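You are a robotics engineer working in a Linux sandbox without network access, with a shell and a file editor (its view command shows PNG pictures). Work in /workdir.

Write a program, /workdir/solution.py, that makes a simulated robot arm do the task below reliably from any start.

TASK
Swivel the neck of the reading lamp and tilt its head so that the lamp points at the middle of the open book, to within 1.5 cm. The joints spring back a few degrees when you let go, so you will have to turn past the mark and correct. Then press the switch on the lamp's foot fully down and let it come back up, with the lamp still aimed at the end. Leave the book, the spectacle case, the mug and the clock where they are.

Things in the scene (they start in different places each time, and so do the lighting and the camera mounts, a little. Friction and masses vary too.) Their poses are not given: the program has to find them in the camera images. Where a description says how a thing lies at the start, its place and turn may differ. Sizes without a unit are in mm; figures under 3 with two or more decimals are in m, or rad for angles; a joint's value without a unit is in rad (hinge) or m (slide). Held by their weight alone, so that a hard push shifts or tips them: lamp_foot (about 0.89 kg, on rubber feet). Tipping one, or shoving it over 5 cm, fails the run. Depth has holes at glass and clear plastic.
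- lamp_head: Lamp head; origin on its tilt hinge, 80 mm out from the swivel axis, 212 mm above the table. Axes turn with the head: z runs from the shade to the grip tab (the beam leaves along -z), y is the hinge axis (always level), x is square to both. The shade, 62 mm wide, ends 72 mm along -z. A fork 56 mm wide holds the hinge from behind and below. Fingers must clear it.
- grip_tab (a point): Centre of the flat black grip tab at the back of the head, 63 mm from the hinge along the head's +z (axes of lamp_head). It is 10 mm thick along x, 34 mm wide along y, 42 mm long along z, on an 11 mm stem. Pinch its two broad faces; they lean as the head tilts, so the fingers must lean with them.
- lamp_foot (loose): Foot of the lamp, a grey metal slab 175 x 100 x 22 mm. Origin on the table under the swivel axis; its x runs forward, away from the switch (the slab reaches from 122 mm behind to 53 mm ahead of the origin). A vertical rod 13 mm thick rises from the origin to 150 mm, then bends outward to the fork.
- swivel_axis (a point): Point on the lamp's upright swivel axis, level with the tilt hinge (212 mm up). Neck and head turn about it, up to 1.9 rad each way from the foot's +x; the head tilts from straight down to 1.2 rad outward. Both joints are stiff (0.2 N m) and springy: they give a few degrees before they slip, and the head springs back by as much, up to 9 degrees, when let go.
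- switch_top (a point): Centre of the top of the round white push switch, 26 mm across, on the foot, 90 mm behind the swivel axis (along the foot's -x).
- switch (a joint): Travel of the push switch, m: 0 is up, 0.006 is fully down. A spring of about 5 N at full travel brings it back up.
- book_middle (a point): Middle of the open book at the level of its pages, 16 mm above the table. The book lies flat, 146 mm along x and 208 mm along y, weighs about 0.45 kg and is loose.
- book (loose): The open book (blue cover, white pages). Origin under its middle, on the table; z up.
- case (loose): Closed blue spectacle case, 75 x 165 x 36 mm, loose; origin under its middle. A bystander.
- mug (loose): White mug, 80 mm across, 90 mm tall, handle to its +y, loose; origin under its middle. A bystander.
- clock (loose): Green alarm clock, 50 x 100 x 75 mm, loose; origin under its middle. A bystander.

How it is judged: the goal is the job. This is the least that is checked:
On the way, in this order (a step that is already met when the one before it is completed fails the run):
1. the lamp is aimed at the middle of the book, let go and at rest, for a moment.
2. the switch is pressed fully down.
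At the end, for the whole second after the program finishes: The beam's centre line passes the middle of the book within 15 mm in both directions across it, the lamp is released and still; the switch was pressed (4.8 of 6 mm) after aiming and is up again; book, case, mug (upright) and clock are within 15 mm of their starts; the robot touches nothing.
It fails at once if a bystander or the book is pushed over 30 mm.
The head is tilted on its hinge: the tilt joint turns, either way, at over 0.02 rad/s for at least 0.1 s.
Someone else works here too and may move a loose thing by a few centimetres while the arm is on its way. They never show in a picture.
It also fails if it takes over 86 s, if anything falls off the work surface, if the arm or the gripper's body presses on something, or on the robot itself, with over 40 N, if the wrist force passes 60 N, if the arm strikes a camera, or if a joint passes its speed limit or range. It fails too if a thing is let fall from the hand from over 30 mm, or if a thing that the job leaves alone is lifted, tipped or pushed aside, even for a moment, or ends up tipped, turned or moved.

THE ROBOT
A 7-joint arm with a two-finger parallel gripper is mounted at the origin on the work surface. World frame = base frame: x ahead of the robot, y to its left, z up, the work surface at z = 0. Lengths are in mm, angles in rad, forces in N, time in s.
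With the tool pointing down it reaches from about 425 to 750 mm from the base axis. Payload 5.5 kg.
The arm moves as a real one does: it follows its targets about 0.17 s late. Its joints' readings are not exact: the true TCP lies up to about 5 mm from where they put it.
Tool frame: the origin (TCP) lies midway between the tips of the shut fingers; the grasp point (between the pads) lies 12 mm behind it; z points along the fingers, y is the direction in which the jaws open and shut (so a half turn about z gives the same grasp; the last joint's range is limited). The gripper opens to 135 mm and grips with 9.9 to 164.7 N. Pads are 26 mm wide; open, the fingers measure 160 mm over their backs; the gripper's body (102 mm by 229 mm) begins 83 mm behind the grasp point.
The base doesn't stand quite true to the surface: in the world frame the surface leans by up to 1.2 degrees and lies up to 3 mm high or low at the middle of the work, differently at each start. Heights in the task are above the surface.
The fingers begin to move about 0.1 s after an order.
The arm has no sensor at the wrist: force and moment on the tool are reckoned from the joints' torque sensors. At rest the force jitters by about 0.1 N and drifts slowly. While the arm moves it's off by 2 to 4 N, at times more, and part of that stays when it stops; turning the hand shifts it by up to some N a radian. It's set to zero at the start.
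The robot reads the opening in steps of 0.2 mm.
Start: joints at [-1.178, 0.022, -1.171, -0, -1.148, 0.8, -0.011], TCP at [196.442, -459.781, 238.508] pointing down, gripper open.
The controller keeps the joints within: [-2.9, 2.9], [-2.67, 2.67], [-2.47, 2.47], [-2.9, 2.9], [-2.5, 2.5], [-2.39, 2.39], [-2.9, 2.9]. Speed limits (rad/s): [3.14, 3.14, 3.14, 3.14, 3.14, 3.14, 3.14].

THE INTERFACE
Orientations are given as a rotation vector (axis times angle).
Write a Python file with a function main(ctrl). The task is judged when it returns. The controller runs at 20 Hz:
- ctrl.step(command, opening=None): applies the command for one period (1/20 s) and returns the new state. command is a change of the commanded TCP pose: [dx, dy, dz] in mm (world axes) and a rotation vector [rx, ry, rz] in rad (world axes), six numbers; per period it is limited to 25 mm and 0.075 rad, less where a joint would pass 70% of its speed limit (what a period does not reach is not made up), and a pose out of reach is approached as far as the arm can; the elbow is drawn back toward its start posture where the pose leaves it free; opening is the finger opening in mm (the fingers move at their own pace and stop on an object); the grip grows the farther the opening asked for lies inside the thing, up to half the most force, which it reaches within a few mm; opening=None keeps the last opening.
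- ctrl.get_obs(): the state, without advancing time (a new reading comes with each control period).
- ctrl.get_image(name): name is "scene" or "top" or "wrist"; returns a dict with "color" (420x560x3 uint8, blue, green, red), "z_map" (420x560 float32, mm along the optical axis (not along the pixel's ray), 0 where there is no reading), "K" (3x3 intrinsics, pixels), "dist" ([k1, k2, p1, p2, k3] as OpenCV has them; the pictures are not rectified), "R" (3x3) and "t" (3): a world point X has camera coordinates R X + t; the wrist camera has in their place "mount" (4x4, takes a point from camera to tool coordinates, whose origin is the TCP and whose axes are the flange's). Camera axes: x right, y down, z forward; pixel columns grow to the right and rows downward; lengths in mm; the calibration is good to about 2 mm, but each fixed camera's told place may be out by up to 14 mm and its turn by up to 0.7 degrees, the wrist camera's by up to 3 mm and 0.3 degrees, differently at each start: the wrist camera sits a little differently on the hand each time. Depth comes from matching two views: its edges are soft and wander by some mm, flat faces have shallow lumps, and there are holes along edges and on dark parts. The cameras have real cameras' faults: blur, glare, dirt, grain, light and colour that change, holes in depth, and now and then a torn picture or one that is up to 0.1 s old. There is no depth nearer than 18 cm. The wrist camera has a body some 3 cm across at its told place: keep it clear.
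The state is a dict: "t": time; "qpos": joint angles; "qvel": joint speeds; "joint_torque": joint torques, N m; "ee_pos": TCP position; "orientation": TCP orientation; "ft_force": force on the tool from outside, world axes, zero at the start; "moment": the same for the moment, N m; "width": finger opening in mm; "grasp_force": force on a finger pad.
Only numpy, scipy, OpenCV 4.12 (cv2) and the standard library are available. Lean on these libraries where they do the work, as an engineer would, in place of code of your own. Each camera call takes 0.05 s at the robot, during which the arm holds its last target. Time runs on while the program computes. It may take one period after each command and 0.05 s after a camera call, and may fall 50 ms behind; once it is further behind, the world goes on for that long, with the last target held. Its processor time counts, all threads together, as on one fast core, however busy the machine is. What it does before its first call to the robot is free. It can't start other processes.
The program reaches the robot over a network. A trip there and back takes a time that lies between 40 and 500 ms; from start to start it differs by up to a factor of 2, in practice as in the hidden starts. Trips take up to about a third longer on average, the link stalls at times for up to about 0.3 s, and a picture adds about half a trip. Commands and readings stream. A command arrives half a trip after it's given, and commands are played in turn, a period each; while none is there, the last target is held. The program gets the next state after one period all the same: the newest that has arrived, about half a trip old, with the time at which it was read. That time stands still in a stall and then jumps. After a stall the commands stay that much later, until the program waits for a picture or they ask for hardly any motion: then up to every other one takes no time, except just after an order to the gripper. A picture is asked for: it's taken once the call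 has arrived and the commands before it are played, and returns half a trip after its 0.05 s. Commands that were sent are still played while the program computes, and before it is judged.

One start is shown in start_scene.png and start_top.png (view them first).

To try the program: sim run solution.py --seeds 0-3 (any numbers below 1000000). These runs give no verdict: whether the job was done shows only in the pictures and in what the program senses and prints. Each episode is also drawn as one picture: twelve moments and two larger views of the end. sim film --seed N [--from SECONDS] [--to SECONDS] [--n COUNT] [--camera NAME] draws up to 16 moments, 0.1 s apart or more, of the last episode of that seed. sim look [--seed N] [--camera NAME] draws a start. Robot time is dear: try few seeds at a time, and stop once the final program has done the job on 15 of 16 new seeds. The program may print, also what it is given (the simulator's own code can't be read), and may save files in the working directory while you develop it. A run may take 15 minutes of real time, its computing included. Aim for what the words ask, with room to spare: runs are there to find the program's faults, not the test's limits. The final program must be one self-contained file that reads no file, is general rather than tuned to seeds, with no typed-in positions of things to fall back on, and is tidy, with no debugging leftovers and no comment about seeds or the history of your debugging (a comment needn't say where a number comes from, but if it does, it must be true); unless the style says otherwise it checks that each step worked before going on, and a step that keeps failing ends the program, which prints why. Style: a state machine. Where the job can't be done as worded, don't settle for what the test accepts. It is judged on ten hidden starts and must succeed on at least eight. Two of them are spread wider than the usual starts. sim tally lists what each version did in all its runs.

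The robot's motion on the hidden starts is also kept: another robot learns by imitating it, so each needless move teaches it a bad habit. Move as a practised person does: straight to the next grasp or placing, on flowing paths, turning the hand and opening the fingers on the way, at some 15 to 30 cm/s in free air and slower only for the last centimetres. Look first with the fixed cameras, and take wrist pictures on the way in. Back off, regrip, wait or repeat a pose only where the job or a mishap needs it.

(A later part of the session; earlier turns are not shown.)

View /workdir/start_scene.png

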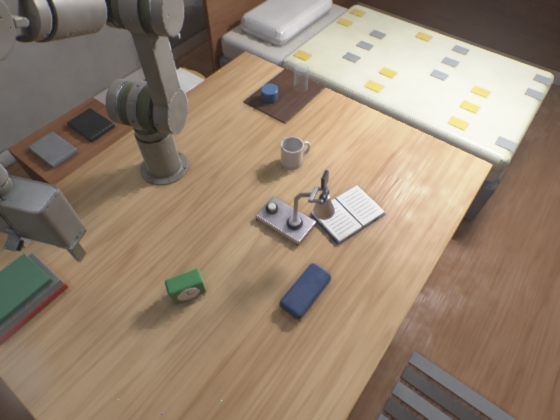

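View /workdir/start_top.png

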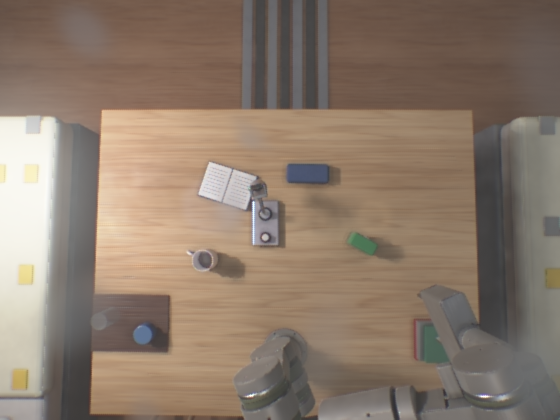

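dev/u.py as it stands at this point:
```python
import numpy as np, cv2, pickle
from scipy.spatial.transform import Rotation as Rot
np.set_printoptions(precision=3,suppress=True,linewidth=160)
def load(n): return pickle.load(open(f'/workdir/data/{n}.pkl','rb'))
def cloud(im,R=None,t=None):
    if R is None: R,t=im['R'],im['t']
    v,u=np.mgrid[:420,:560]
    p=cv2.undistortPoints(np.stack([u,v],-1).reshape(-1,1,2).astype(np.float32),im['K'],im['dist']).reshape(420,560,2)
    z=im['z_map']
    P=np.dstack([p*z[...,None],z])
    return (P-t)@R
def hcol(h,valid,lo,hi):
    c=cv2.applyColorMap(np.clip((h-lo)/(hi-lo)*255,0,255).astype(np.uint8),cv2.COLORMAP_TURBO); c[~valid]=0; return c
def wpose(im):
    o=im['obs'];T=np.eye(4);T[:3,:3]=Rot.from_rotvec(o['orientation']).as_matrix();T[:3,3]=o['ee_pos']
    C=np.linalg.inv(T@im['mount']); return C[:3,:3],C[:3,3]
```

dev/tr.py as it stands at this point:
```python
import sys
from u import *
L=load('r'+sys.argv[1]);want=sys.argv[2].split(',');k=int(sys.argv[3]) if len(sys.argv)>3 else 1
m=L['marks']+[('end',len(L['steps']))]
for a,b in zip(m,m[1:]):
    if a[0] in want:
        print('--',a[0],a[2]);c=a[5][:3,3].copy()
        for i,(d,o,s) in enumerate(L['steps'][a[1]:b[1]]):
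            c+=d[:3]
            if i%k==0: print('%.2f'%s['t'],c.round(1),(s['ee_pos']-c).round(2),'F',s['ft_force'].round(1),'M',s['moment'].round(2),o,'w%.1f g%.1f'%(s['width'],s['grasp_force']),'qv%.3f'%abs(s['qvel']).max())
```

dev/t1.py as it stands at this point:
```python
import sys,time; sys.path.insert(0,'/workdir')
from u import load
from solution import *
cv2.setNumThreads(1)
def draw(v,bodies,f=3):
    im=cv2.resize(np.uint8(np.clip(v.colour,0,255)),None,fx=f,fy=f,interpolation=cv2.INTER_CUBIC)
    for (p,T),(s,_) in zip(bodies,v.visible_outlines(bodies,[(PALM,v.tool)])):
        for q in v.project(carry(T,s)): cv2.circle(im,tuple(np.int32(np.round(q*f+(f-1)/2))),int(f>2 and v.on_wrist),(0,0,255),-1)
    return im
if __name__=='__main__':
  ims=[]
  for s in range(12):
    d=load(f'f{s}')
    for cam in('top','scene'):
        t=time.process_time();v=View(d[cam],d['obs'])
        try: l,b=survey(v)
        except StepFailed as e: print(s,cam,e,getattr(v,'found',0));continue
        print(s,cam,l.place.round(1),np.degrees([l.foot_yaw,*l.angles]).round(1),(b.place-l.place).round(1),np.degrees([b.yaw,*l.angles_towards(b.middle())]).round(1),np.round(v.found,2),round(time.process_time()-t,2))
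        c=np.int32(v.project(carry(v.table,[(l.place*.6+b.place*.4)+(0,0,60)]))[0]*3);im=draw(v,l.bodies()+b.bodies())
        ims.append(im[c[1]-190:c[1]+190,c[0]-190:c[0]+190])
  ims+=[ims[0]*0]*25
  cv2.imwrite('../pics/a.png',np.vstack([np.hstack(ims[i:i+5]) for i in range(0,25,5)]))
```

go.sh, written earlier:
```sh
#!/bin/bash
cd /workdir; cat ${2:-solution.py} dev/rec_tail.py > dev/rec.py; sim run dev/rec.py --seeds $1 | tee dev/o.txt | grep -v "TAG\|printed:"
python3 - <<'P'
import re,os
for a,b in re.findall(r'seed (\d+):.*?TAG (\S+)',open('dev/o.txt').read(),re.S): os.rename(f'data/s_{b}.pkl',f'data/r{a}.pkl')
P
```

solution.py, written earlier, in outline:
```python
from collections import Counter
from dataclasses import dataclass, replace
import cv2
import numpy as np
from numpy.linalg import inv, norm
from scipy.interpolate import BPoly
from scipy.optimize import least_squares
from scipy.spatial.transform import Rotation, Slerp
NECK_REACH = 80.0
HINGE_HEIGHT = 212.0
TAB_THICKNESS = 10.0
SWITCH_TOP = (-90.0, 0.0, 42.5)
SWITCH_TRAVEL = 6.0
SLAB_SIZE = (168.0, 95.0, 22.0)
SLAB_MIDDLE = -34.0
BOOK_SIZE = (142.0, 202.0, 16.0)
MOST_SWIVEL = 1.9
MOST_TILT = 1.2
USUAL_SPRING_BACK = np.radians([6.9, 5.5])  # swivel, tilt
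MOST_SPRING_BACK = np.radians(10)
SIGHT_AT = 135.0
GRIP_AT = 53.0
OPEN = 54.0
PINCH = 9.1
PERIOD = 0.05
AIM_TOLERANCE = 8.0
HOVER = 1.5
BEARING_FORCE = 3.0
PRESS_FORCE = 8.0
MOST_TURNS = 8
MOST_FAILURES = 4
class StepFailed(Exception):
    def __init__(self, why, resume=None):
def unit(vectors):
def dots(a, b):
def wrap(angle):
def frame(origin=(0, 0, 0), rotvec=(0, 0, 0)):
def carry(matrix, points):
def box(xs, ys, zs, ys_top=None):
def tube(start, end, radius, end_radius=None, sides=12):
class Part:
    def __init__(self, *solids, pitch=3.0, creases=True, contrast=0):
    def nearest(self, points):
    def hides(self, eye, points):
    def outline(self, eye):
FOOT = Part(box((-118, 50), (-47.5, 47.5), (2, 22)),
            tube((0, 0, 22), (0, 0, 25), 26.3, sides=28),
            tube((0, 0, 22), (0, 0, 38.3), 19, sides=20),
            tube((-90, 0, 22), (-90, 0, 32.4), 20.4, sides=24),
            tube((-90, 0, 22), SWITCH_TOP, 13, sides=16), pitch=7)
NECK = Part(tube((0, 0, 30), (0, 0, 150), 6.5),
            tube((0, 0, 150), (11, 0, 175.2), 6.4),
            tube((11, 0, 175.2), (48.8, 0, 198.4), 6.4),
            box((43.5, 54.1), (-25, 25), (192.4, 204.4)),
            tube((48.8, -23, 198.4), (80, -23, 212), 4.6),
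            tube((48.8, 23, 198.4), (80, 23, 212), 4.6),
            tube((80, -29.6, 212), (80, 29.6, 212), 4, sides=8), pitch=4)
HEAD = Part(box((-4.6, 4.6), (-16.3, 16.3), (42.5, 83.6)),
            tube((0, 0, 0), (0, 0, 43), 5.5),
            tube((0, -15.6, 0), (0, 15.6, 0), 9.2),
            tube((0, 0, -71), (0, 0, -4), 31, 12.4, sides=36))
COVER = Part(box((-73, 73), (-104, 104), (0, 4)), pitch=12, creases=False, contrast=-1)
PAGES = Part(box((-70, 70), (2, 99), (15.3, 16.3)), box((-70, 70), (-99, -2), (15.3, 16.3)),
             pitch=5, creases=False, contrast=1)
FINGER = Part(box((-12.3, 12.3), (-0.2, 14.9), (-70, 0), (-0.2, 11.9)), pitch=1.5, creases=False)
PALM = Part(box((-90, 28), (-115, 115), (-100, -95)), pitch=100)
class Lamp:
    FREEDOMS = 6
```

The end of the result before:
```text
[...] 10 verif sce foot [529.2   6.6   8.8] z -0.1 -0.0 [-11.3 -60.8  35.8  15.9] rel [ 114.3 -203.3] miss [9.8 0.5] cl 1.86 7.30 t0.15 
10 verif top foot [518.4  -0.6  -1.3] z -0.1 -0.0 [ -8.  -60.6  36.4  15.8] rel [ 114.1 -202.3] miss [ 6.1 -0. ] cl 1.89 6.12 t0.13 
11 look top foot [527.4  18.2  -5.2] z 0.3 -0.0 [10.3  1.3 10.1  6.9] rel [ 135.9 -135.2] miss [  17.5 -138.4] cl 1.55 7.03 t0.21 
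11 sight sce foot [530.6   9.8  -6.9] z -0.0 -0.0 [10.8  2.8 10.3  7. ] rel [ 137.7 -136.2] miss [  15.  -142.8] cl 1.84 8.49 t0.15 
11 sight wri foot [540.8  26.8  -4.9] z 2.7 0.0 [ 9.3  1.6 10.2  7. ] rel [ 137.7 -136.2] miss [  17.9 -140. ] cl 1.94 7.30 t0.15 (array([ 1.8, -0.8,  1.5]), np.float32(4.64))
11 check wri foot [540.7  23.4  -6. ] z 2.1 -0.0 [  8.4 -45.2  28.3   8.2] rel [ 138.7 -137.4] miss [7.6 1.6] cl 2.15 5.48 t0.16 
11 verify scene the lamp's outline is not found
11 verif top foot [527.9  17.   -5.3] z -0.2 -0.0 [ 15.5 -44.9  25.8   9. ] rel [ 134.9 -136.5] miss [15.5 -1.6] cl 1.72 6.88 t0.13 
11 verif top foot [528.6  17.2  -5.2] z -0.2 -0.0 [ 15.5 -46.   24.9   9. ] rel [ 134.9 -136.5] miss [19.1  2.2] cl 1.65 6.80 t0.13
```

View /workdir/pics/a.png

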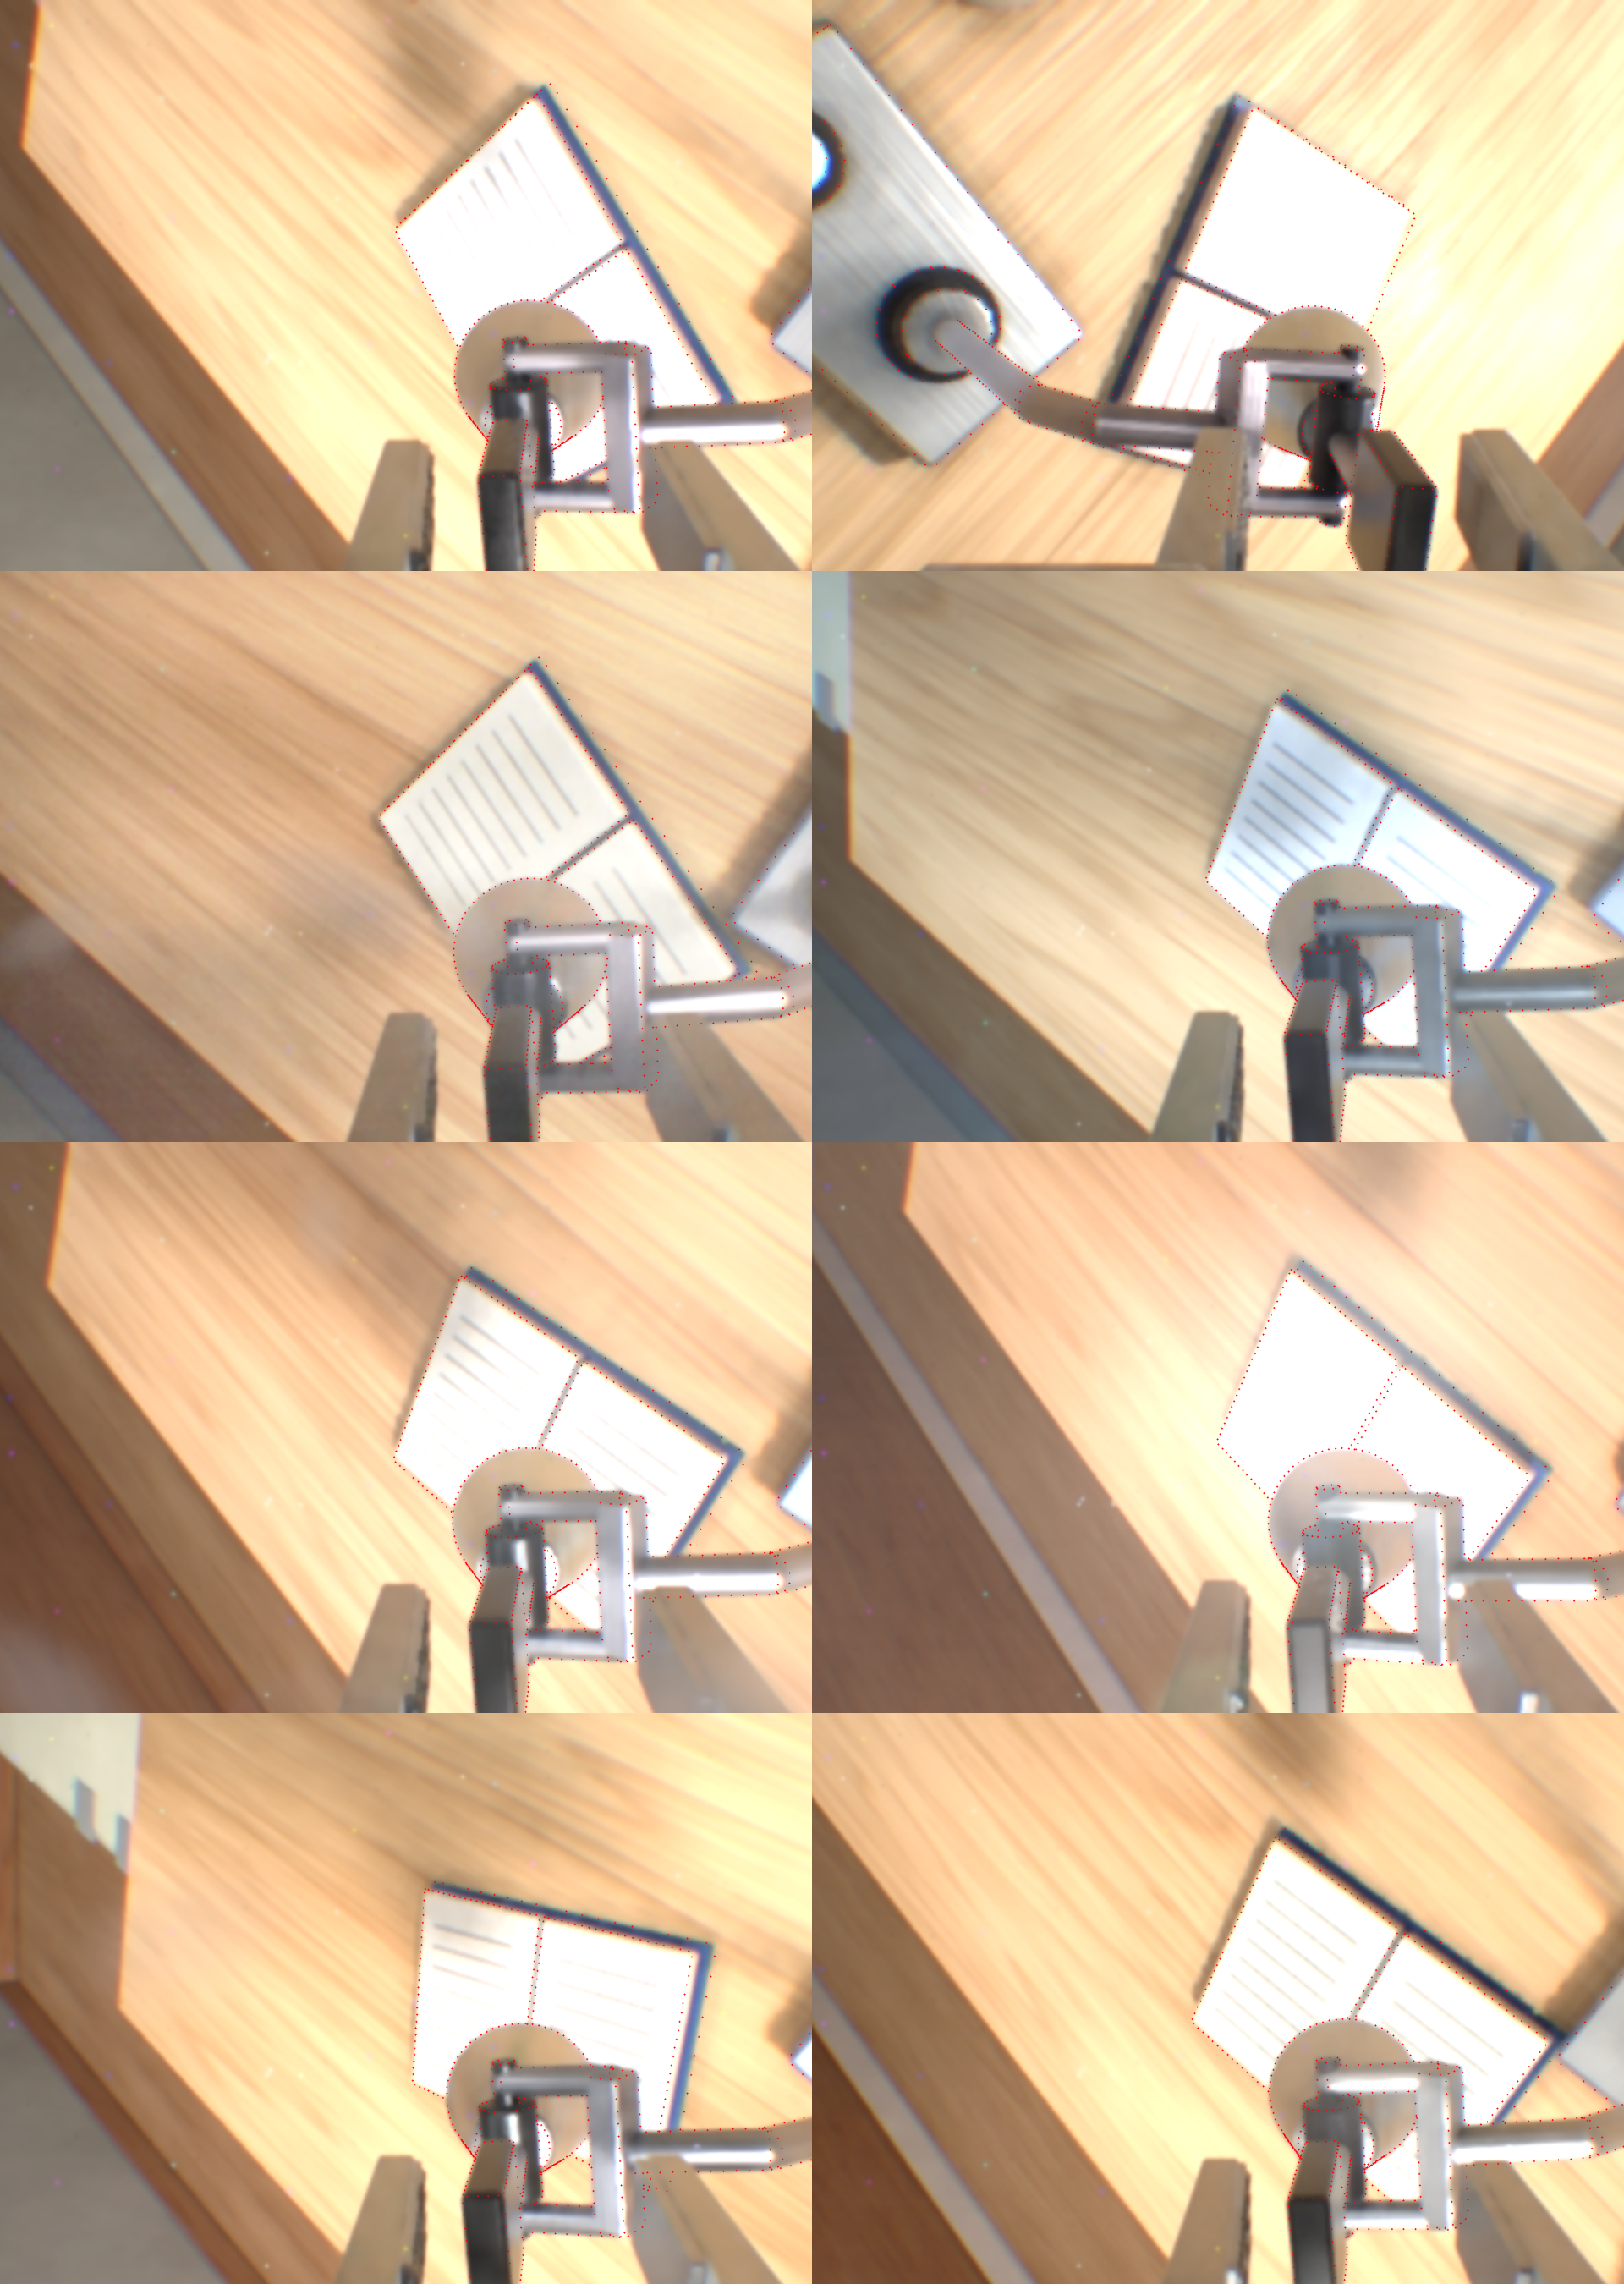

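```bash
cd /workdir/dev; export OMP_NUM_THREADS=1 OPENBLAS_NUM_THREADS=1; cat > cl.py <<'E'
import sys; sys.path.insert(0,'/workdir')
from u import load
from solution import *
np.set_printoptions(suppress=True,linewidth=200,precision=1)
BODY=Part(box((-51,51),(-115,115),(-230,-95)),tube((0,0,-420),(0,0,-230),55),pitch=100);CAM=Part(box((73,110),(-38,0),(-212,-175)),pitch=100)
for s in sys.argv[1].split(','):
    L=load('r'+s);m=L['marks']+[('end',len(L['steps']))]
    for a,b in zip(m,m[1:]):
        if a[0]!='travel': continue
        l=Lamp(**a[3]);P=np.vstack([carry(T,p.spots) for p,T in l.bodies()[1:]]);R=[]
        for k,(d,op,o) in enumerate(L['steps'][a[1]:b[1]+25]):
            T=frame(o['ee_pos'],o['orientation']);bs=Fingers(T,o['width'],np.zeros(3)).bodies()+[(BODY,T),(CAM,T)]
            R.append([p.nearest(carry(inv(U),P))[0].min() for p,U in bs])
            if len(sys.argv)>2 and k%2==0: print('%.2f'%o['t'],np.array(R[-1]),carry(inv(l.frames()[2]),o['ee_pos']),o['ft_force'],'%.0f %.1f'%(o['width'],o['grasp_force']))
        print(s,'min clearance fingers, body, cam',np.min(R,0))
E
python3 cl.py 8 v; python3 cl.py 1,2,3,5,6,7,9,10,11; python3 rp.py 8,11 verify >/dev/null; python3 tr.py 7 press,withdraw | tail -26
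```

View /workdir/pics/a.png

```text
9.98 [ 26.1   9.6  65.3 145.3] [-8.1 -2.9 54.6] [5.6 3.8 1.3] 54 0.0
10.09 [ 26.1   9.6  65.2 145.2] [-8.1 -2.9 54.5] [5.5 3.9 1.4] 54 0.0
10.18 [ 26.1   9.7  65.3 145.3] [-8.1 -2.8 54.6] [5.3 3.7 1.1] 54 0.0
10.29 [ 25.4  10.6  66.7 146.7] [-7.1 -1.5 56. ] [4.4 3.1 0.3] 54 0.0
10.38 [ 25.7  10.9  70.  150. ] [-7.3 -1.1 59.2] [ 5.1  2.  -0.5] 54 0.0
10.49 [ 28.1   9.2  78.4 158.4] [-10.1  -0.9  67.5] [ 5.6  2.7 -1.1] 54 0.0
10.59 [ 30.3   7.8  91.  171. ] [-12.6  -1.6  80.3] [5.7 3.  0.2] 54 0.0
10.69 [ 34.7  10.8 105.3 185.3] [-17.2  -5.9  95.4] [ 6.2  3.5 -0.1] 54 0.0
10.79 [ 38.4  24.5 119.2 199.2] [-24.3 -15.3 111.5] [6.8 3.7 1.6] 50 0.0
10.89 [ 38.7  31.5 125.4 205.4] [-35.3 -29.3 122.2] [6.2 1.9 3.6] 32 0.0
10.99 [ 43.6  32.4 120.3 200.3] [-50.3 -44.2 124. ] [5.7 3.7 4.9] 12 0.0
11.02 [ 44.5  37.7 117.3 197.3] [-54.4 -47.9 123.2] [4.6 3.  4.6] 8 0.0
11.02 [ 44.5  37.7 117.3 197.3] [-54.4 -47.9 123.2] [4.6 3.  4.6] 8 0.0
11.29 [ 58.3  58.3  73.5 154.3] [-89.6 -63.1  95.9] [4.3 2.2 0.8] 0 0.0
11.39 [ 57.4  57.4  67.4 151.9] [-91.4 -64.6  90.3] [4.9 2.5 2.8] 0 0.0
11.48 [ 61.5  61.5  53.  156.3] [-99.  -67.3  79. ] [5.4 1.3 2.1] 0 0.0
11.58 [ 61.9  61.9  39.2 163.2] [-112.9  -71.    62.4] [4.5 1.2 2. ] 0 0.0
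11.69 [ 64.   64.   44.1 162.3] [-127.6  -72.8   41.8] [3.8 1.1 2. ] 0 0.0
11.79 [ 65.1  65.1  47.5 161.7] [-141.   -73.6   22. ] [4.4 0.5 1.7] 0 0.0
11.89 [ 65.1  65.1  42.5 158.4] [-153.5  -73.7    2.9] [4.5 0.9 1.1] 0 0.0
11.97 [ 64.4  64.4  40.9 156.6] [-162.9  -73.2  -12.2] [4.1 0.8 2.1] 0 0.0
12.09 [ 64.2  64.2  37.  156.4] [-176.   -73.   -32.3] [ 3.   0.6 -0.2] 0 0.0
12.19 [ 65.1  65.1  35.1 155.9] [-184.9  -72.5  -46.5] [4.7 0.9 0.6] 0 0.0
12.29 [ 65.2  65.2  34.2 155. ] [-190.8  -71.9  -56.8] [4.4 1.1 1.2] 0 0.0
12.39 [ 65.6  65.6  34.3 154.7] [-194.2  -72.   -62.5] [4.8 0.5 1.5] 0 0.0
12.48 [ 65.7  65.7  34.  154.8] [-195.5  -72.   -64.9] [4.3 0.7 1.7] 0 0.0
12.58 [ 65.6  65.6  33.9 154.4] [-195.9  -71.9  -66.1] [4.4 0.4 1.8] 0 0.0
12.69 [ 65.5  65.5  33.9 154.4] [-196.2  -71.8  -66.7] [4.4 0.6 1.9] 0 0.0
12.79 [ 65.5  65.5  33.6 154.4] [-196.5  -71.8  -67.2] [4.4 0.6 3.2] 0 0.7
12.89 [ 65.6  65.6  33.6 154.4] [-196.8  -71.8  -67.6] [4.1 0.7 3.3] 0 0.8
12.98 [ 65.6  65.6  33.7 154.4] [-197.1  -71.8  -68. ] [4.1 0.8 3.5] 0 1.0
13.08 [ 65.6  65.6  33.7 154.5] [-197.4  -71.8  -68.5] [3.8 0.7 3.6] 0 1.1
13.17 [ 65.7  65.7  33.7 154.5] [-197.6  -71.8  -68.9] [4.  0.8 3.8] 0 1.3
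13.29 [ 65.7  65.7  33.8 154.5] [-198.   -71.8  -69.4] [4.  0.9 3.9] 0 1.4
8 min clearance fingers, body, cam [ 25.    6.5  33.6 145.2]
1 min clearance fingers, body, cam [  7.6  24.4  34.4 141.6]
2 min clearance fingers, body, cam [ 10.   23.1  33.3 142.1]
3 min clearance fingers, body, cam [ 24.2   8.8  34.2 144.7]
5 min clearance fingers, body, cam [ 10.4  23.2  32.9 142.2]
6 min clearance fingers, body, cam [ 25.4   5.9  32.7 143.6]
7 min clearance fingers, body, cam [ 25.5   6.8  34.1 145.4]
9 min clearance fingers, body, cam [ 23.7   7.9  31.7 145.7]
10 min clearance fingers, body, cam [ 23.8   8.3  33.7 143.9]
11 min clearance fingers, body, cam [ 26.2   5.7  33.1 144.8]
12.73 [455.2 156.   43.4] [-0.21  0.12  1.99] F [-3.9  0.   4.9] M [-0.13  1.13 -0.01] None w0.4 g1.7 qv0.012
12.78 [455.2 156.   43.1] [-0.2   0.12  2.  ] F [-3.9  0.   5.2] M [-0.13  1.14 -0.01] None w0.4 g1.7 qv0.012
12.82 [455.2 156.   42.9] [-0.19  0.13  2.05] F [-4.1 -0.1  5.1] M [-0.14  1.18 -0.01] None w0.4 g1.8 qv0.011
12.88 [455.2 156.   42.6] [-0.18  0.13  2.02] F [-4.1  0.1  5.3] M [-0.12  1.19 -0.  ] None w0.4 g1.9 qv0.013
12.92 [455.2 156.   42.4] [-0.18  0.14  2.12] F [-4.3  0.1  5.4] M [-0.11  1.23 -0.02] None w0.4 g1.9 qv0.012
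12.98 [455.2 156.   42.1] [-0.17  0.14  2.05] F [-4.7  0.2  5.6] M [-0.12  1.31 -0.02] None w0.4 g2.0 qv0.012
13.02 [455.2 156.   41.9] [-0.17  0.14  2.15] F [-4.7  0.1  5.7] M [-0.12  1.33 -0.02] None w0.4 g2.1 qv0.011
13.08 [455.2 156.   41.6] [-0.16  0.15  2.09] F [-4.9  0.2  6. ] M [-0.1   1.38 -0.02] None w0.4 g2.1 qv0.011
13.13 [455.2 156.   41.4] [-0.15  0.15  2.11] F [-5.1  0.1  6.4] M [-0.13  1.41 -0.02] None w0.4 g2.2 qv0.012
13.18 [455.2 156.   41.1] [-0.15  0.16  2.16] F [-5.   0.1  6.4] M [-0.13  1.41 -0.01] None w0.4 g2.3 qv0.010
13.22 [455.2 156.   40.9] [-0.15  0.16  2.22] F [-5.   0.   6.4] M [-0.12  1.43 -0.01] None w0.4 g2.3 qv0.010
13.28 [455.2 156.   40.6] [-0.14  0.16  2.21] F [-5.2 -0.   6.6] M [-0.14  1.45  0.  ] None w0.4 g2.4 qv0.011
13.32 [455.2 156.   40.4] [-0.13  0.17  2.29] F [-6.4 -0.3 10.5] M [-0.15  1.73  0.02] None w0.4 g4.3 qv0.008
-- withdraw 13.325
13.38 [455.2 156.   40.6] [-0.12  0.17  1.97] F [-7.7 -0.4 14.1] M [-0.16  2.    0.03] None w0.4 g6.2 qv0.007
13.43 [455.2 156.   41.4] [-0.11  0.18  1.  ] F [-8.8 -0.7 17.3] M [-0.18  2.23  0.04] None w0.4 g7.7 qv0.005
13.48 [455.2 156.   43.5] [-0.1   0.19 -1.19] F [-9.9 -0.9 20.5] M [-0.19  2.47  0.03] None w0.4 g9.3 qv0.006
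13.53 [455.2 156.   47.2] [-0.08  0.19 -4.94] F [-10.9  -1.1  23.1] M [-0.23  2.68  0.05] None w0.4 g10.6 qv0.006
13.57 [455.2 156.   52.4] [ -0.07   0.2  -10.29] F [-11.9  -1.4  26.3] M [-0.25  2.91  0.05] None w0.4 g12.2 qv0.005
13.63 [455.2 156.   58.7] [ -0.06   0.2  -16.69] F [-13.3  -1.6  30.1] M [-0.29  3.19  0.05] None w0.4 g14.0 qv0.006
13.68 [455.2 156.   65. ] [ -0.04   0.21 -23.07] F [-14.4  -1.9  33.2] M [-0.31  3.44  0.07] None w0.4 g15.6 qv0.006
13.73 [455.2 156.   70.3] [ -0.03   0.22 -28.41] F [-15.7  -2.2  36.2] M [-0.36  3.68  0.08] None w0.4 g17.2 qv0.004
13.78 [455.2 156.   74. ] [ -0.01   0.22 -32.12] F [-16.2  -2.3  36.7] M [-0.38  3.86  0.08] None w0.4 g17.8 qv0.011
13.82 [455.2 156.   76.1] [  0.01   0.23 -34.07] F [-16.1  -2.5  31.8] M [-0.5   3.89  0.07] None w0.4 g15.1 qv0.009
13.88 [455.2 156.   76.9] [  0.21   0.3  -34.69] F [-11.6  -1.3  23. ] M [-0.22  2.8   0.04] None w0.4 g10.8 qv0.011
13.93 [455.2 156.   77.1] [  0.11   0.26 -34.58] F [-6.2 -0.1 12.4] M [0.   1.58 0.02] None w0.4 g5.8 qv0.025
```

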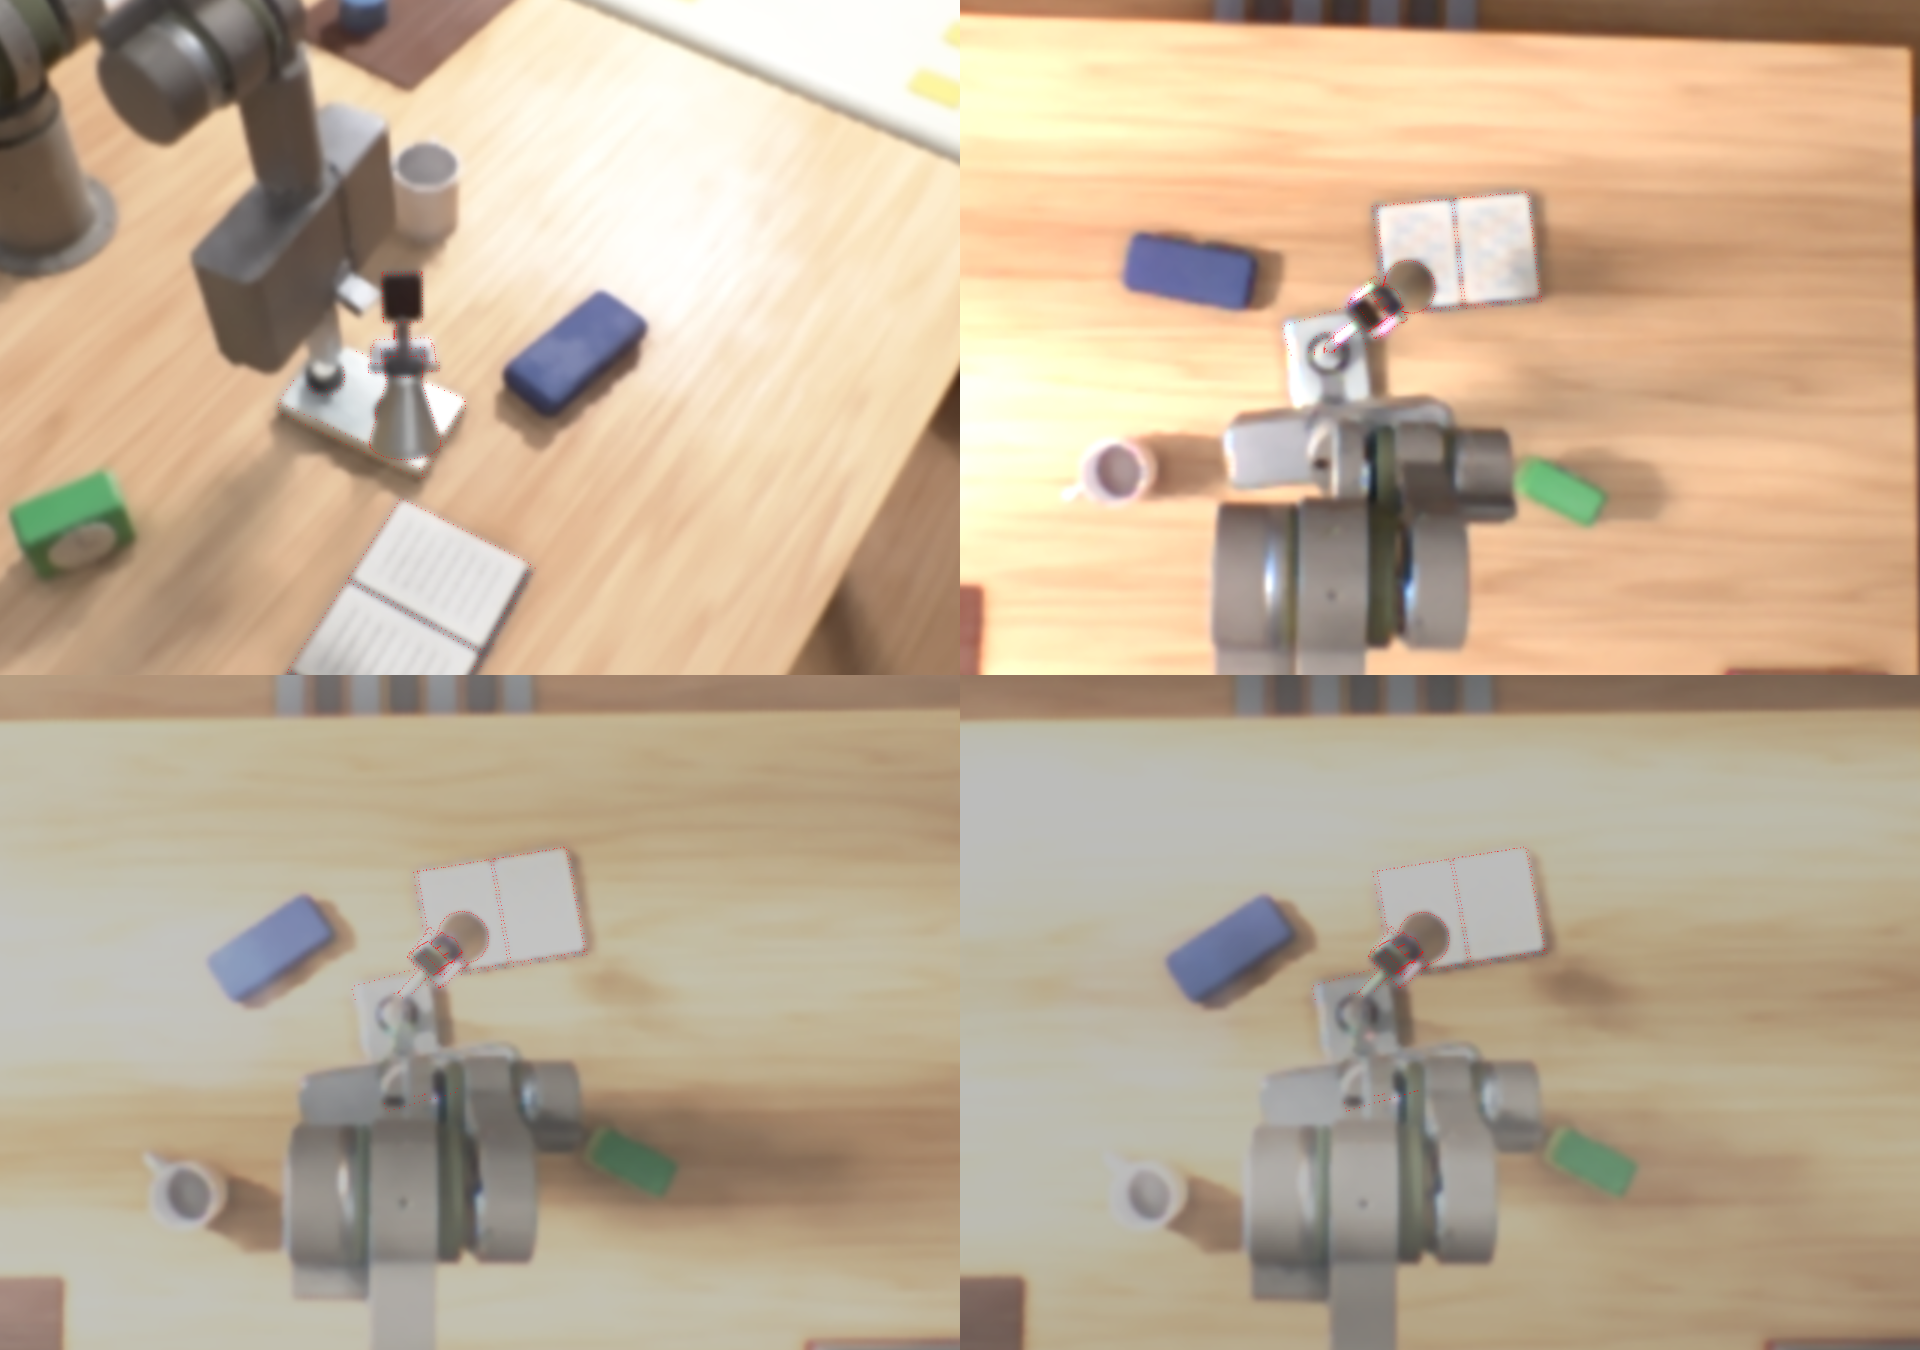

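```bash
cd /workdir/dev; cat > body.py <<'E'
from t1 import *
from u import cloud
img=np.zeros((900,1600,3),np.uint8);rng=np.random.default_rng(1)
for s in (1,2,3,5,6,8,10):
    L=load(f'r{s}');m=L['marks'][-1];lw=Lamp(**m[3]);bw=Book(**m[4])
    n,st,im,o=[i for i in L['ims'] if i[1]=='verify'][0];v=View(im,o);l,b=survey(v,lw,bw)
    P=cloud(im)[np.isfinite(v.depth)&(im['z_map']>0)];P=carry(lw.table,carry(inv(v.table),P)-l.place+lw.place);Q=carry(inv(v.tool),P)
    Q=Q[(abs(Q[:,0])<170)&(abs(Q[:,1])<130)&(Q[:,2]>-280)&(Q[:,2]<15)];c=rng.integers(80,255,3)
    for q in Q: cv2.circle(img,(int(300-q[0]*3),int(840+q[2]*3)),1,c.tolist());cv2.circle(img,(int(1080-q[0]*3),int(450+q[1]*3)),1,c.tolist())
img[::30]|=40;img[:,::30]|=40;img[:,300]=img[:,1080]=img[840]=200
cv2.imwrite('../pics/a.png',img)
E
python3 body.py
cat > audit_tail.py <<'E'

def _audit(job):
    arm = job.arm
    job.rise()
    neck = job.lamp.frames()[1]
    for lean, dist in ((0.45, 170), (0.75, 190)):
        end = neck @ frame((100, 0, 170), (-job.side * lean, 0, 0)) @ frame((0, 0, dist), np.pi * unit(np.array([1.0, job.side, 0]))) @ frame(rotvec=(0, .1, 0))
        arm.follow(paced(curve(arm.target, end, (arm.target[:3, 3] + end[:3, 3]) / 2 + (0, 0, 70)), 250, .9), 135)
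        arm.arrive(2)
        v = job.wrist_view()
        try:
            l = refine_lamp(v, job.lamp, True); b = refine_book(v, job.book, l, 20, .05)
            print('AUDIT miss', l.miss(b.middle()).round(1), np.degrees(l.angles).round(1), 'was', np.degrees(job.lamp.angles).round(1), (b.place - l.place).round(1))
        except StepFailed as e: print('AUDIT', e)
_run = Job.run
def _run2(self):
    _run(self); _audit(self)
Job.run = _run2
E
cd ..; cat solution.py dev/audit_tail.py > dev/aud.py; dev/go.sh 7-8 dev/aud.py | grep -v drawn
```

View /workdir/pics/a.png

```text
seed 7: ran (21.56 s, 0.72 s of it while the program computed)
  peaks (forces smoothed over 0.04 s; joint_speed as a share of its limit): {'wrist_N': 37.63, 'joint_speed': 0.49}
    turn 1: sprang back [6.4 7.4] deg, beam off by [7.3 5.5] mm
    pressed at -6.75 [0.5 0.  4.4]
    scene miss [21.1  7.5]
    AUDIT miss [7.9 5.3] [-66.   33.2] was [-65.6  33.3] [  93.6 -197.    -0.6]
    AUDIT miss [7.7 2.9] [-65.6  33.1] was [-65.6  33.3] [  92.3 -196.4   -0.3]
    look@0.0 approach@0.3 sight@3.4 grip@4.3 turn@5.8 release@8.4 check@9.0 travel@9.3 press@11.4 withdraw@13.3 verify@13.9 rise@14.9
    qmax [1.18 0.73 1.8  0.68 1.35 0.97 1.09]
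seed 8: ran (22.26 s, 0.68 s of it while the program computed)
  peaks (forces smoothed over 0.04 s; joint_speed as a share of its limit): {'wrist_N': 20.6, 'joint_speed': 0.52}
    turn 1: sprang back [6.5 6.9] deg, beam off by [5.  2.5] mm
    pressed at -6.5 [0.2 0.4 5.5]
    scene miss [14.6  4.4]
    AUDIT miss [5.2 0.5] [-50.7  33.3] was [-50.3  33.4] [ 136.3 -166.1   -0.2]
    AUDIT miss [6.8 3. ] [-50.7  33.2] was [-50.3  33.4] [ 139.6 -165.5   -0.2]
    look@0.0 approach@0.3 sight@3.4 grip@4.3 turn@5.9 release@9.0 check@9.5 travel@9.9 press@12.0 withdraw@14.0 verify@14.6 rise@15.2
    qmax [1.18 0.32 1.85 0.7  1.25 0.98 1.83]
2 run
```

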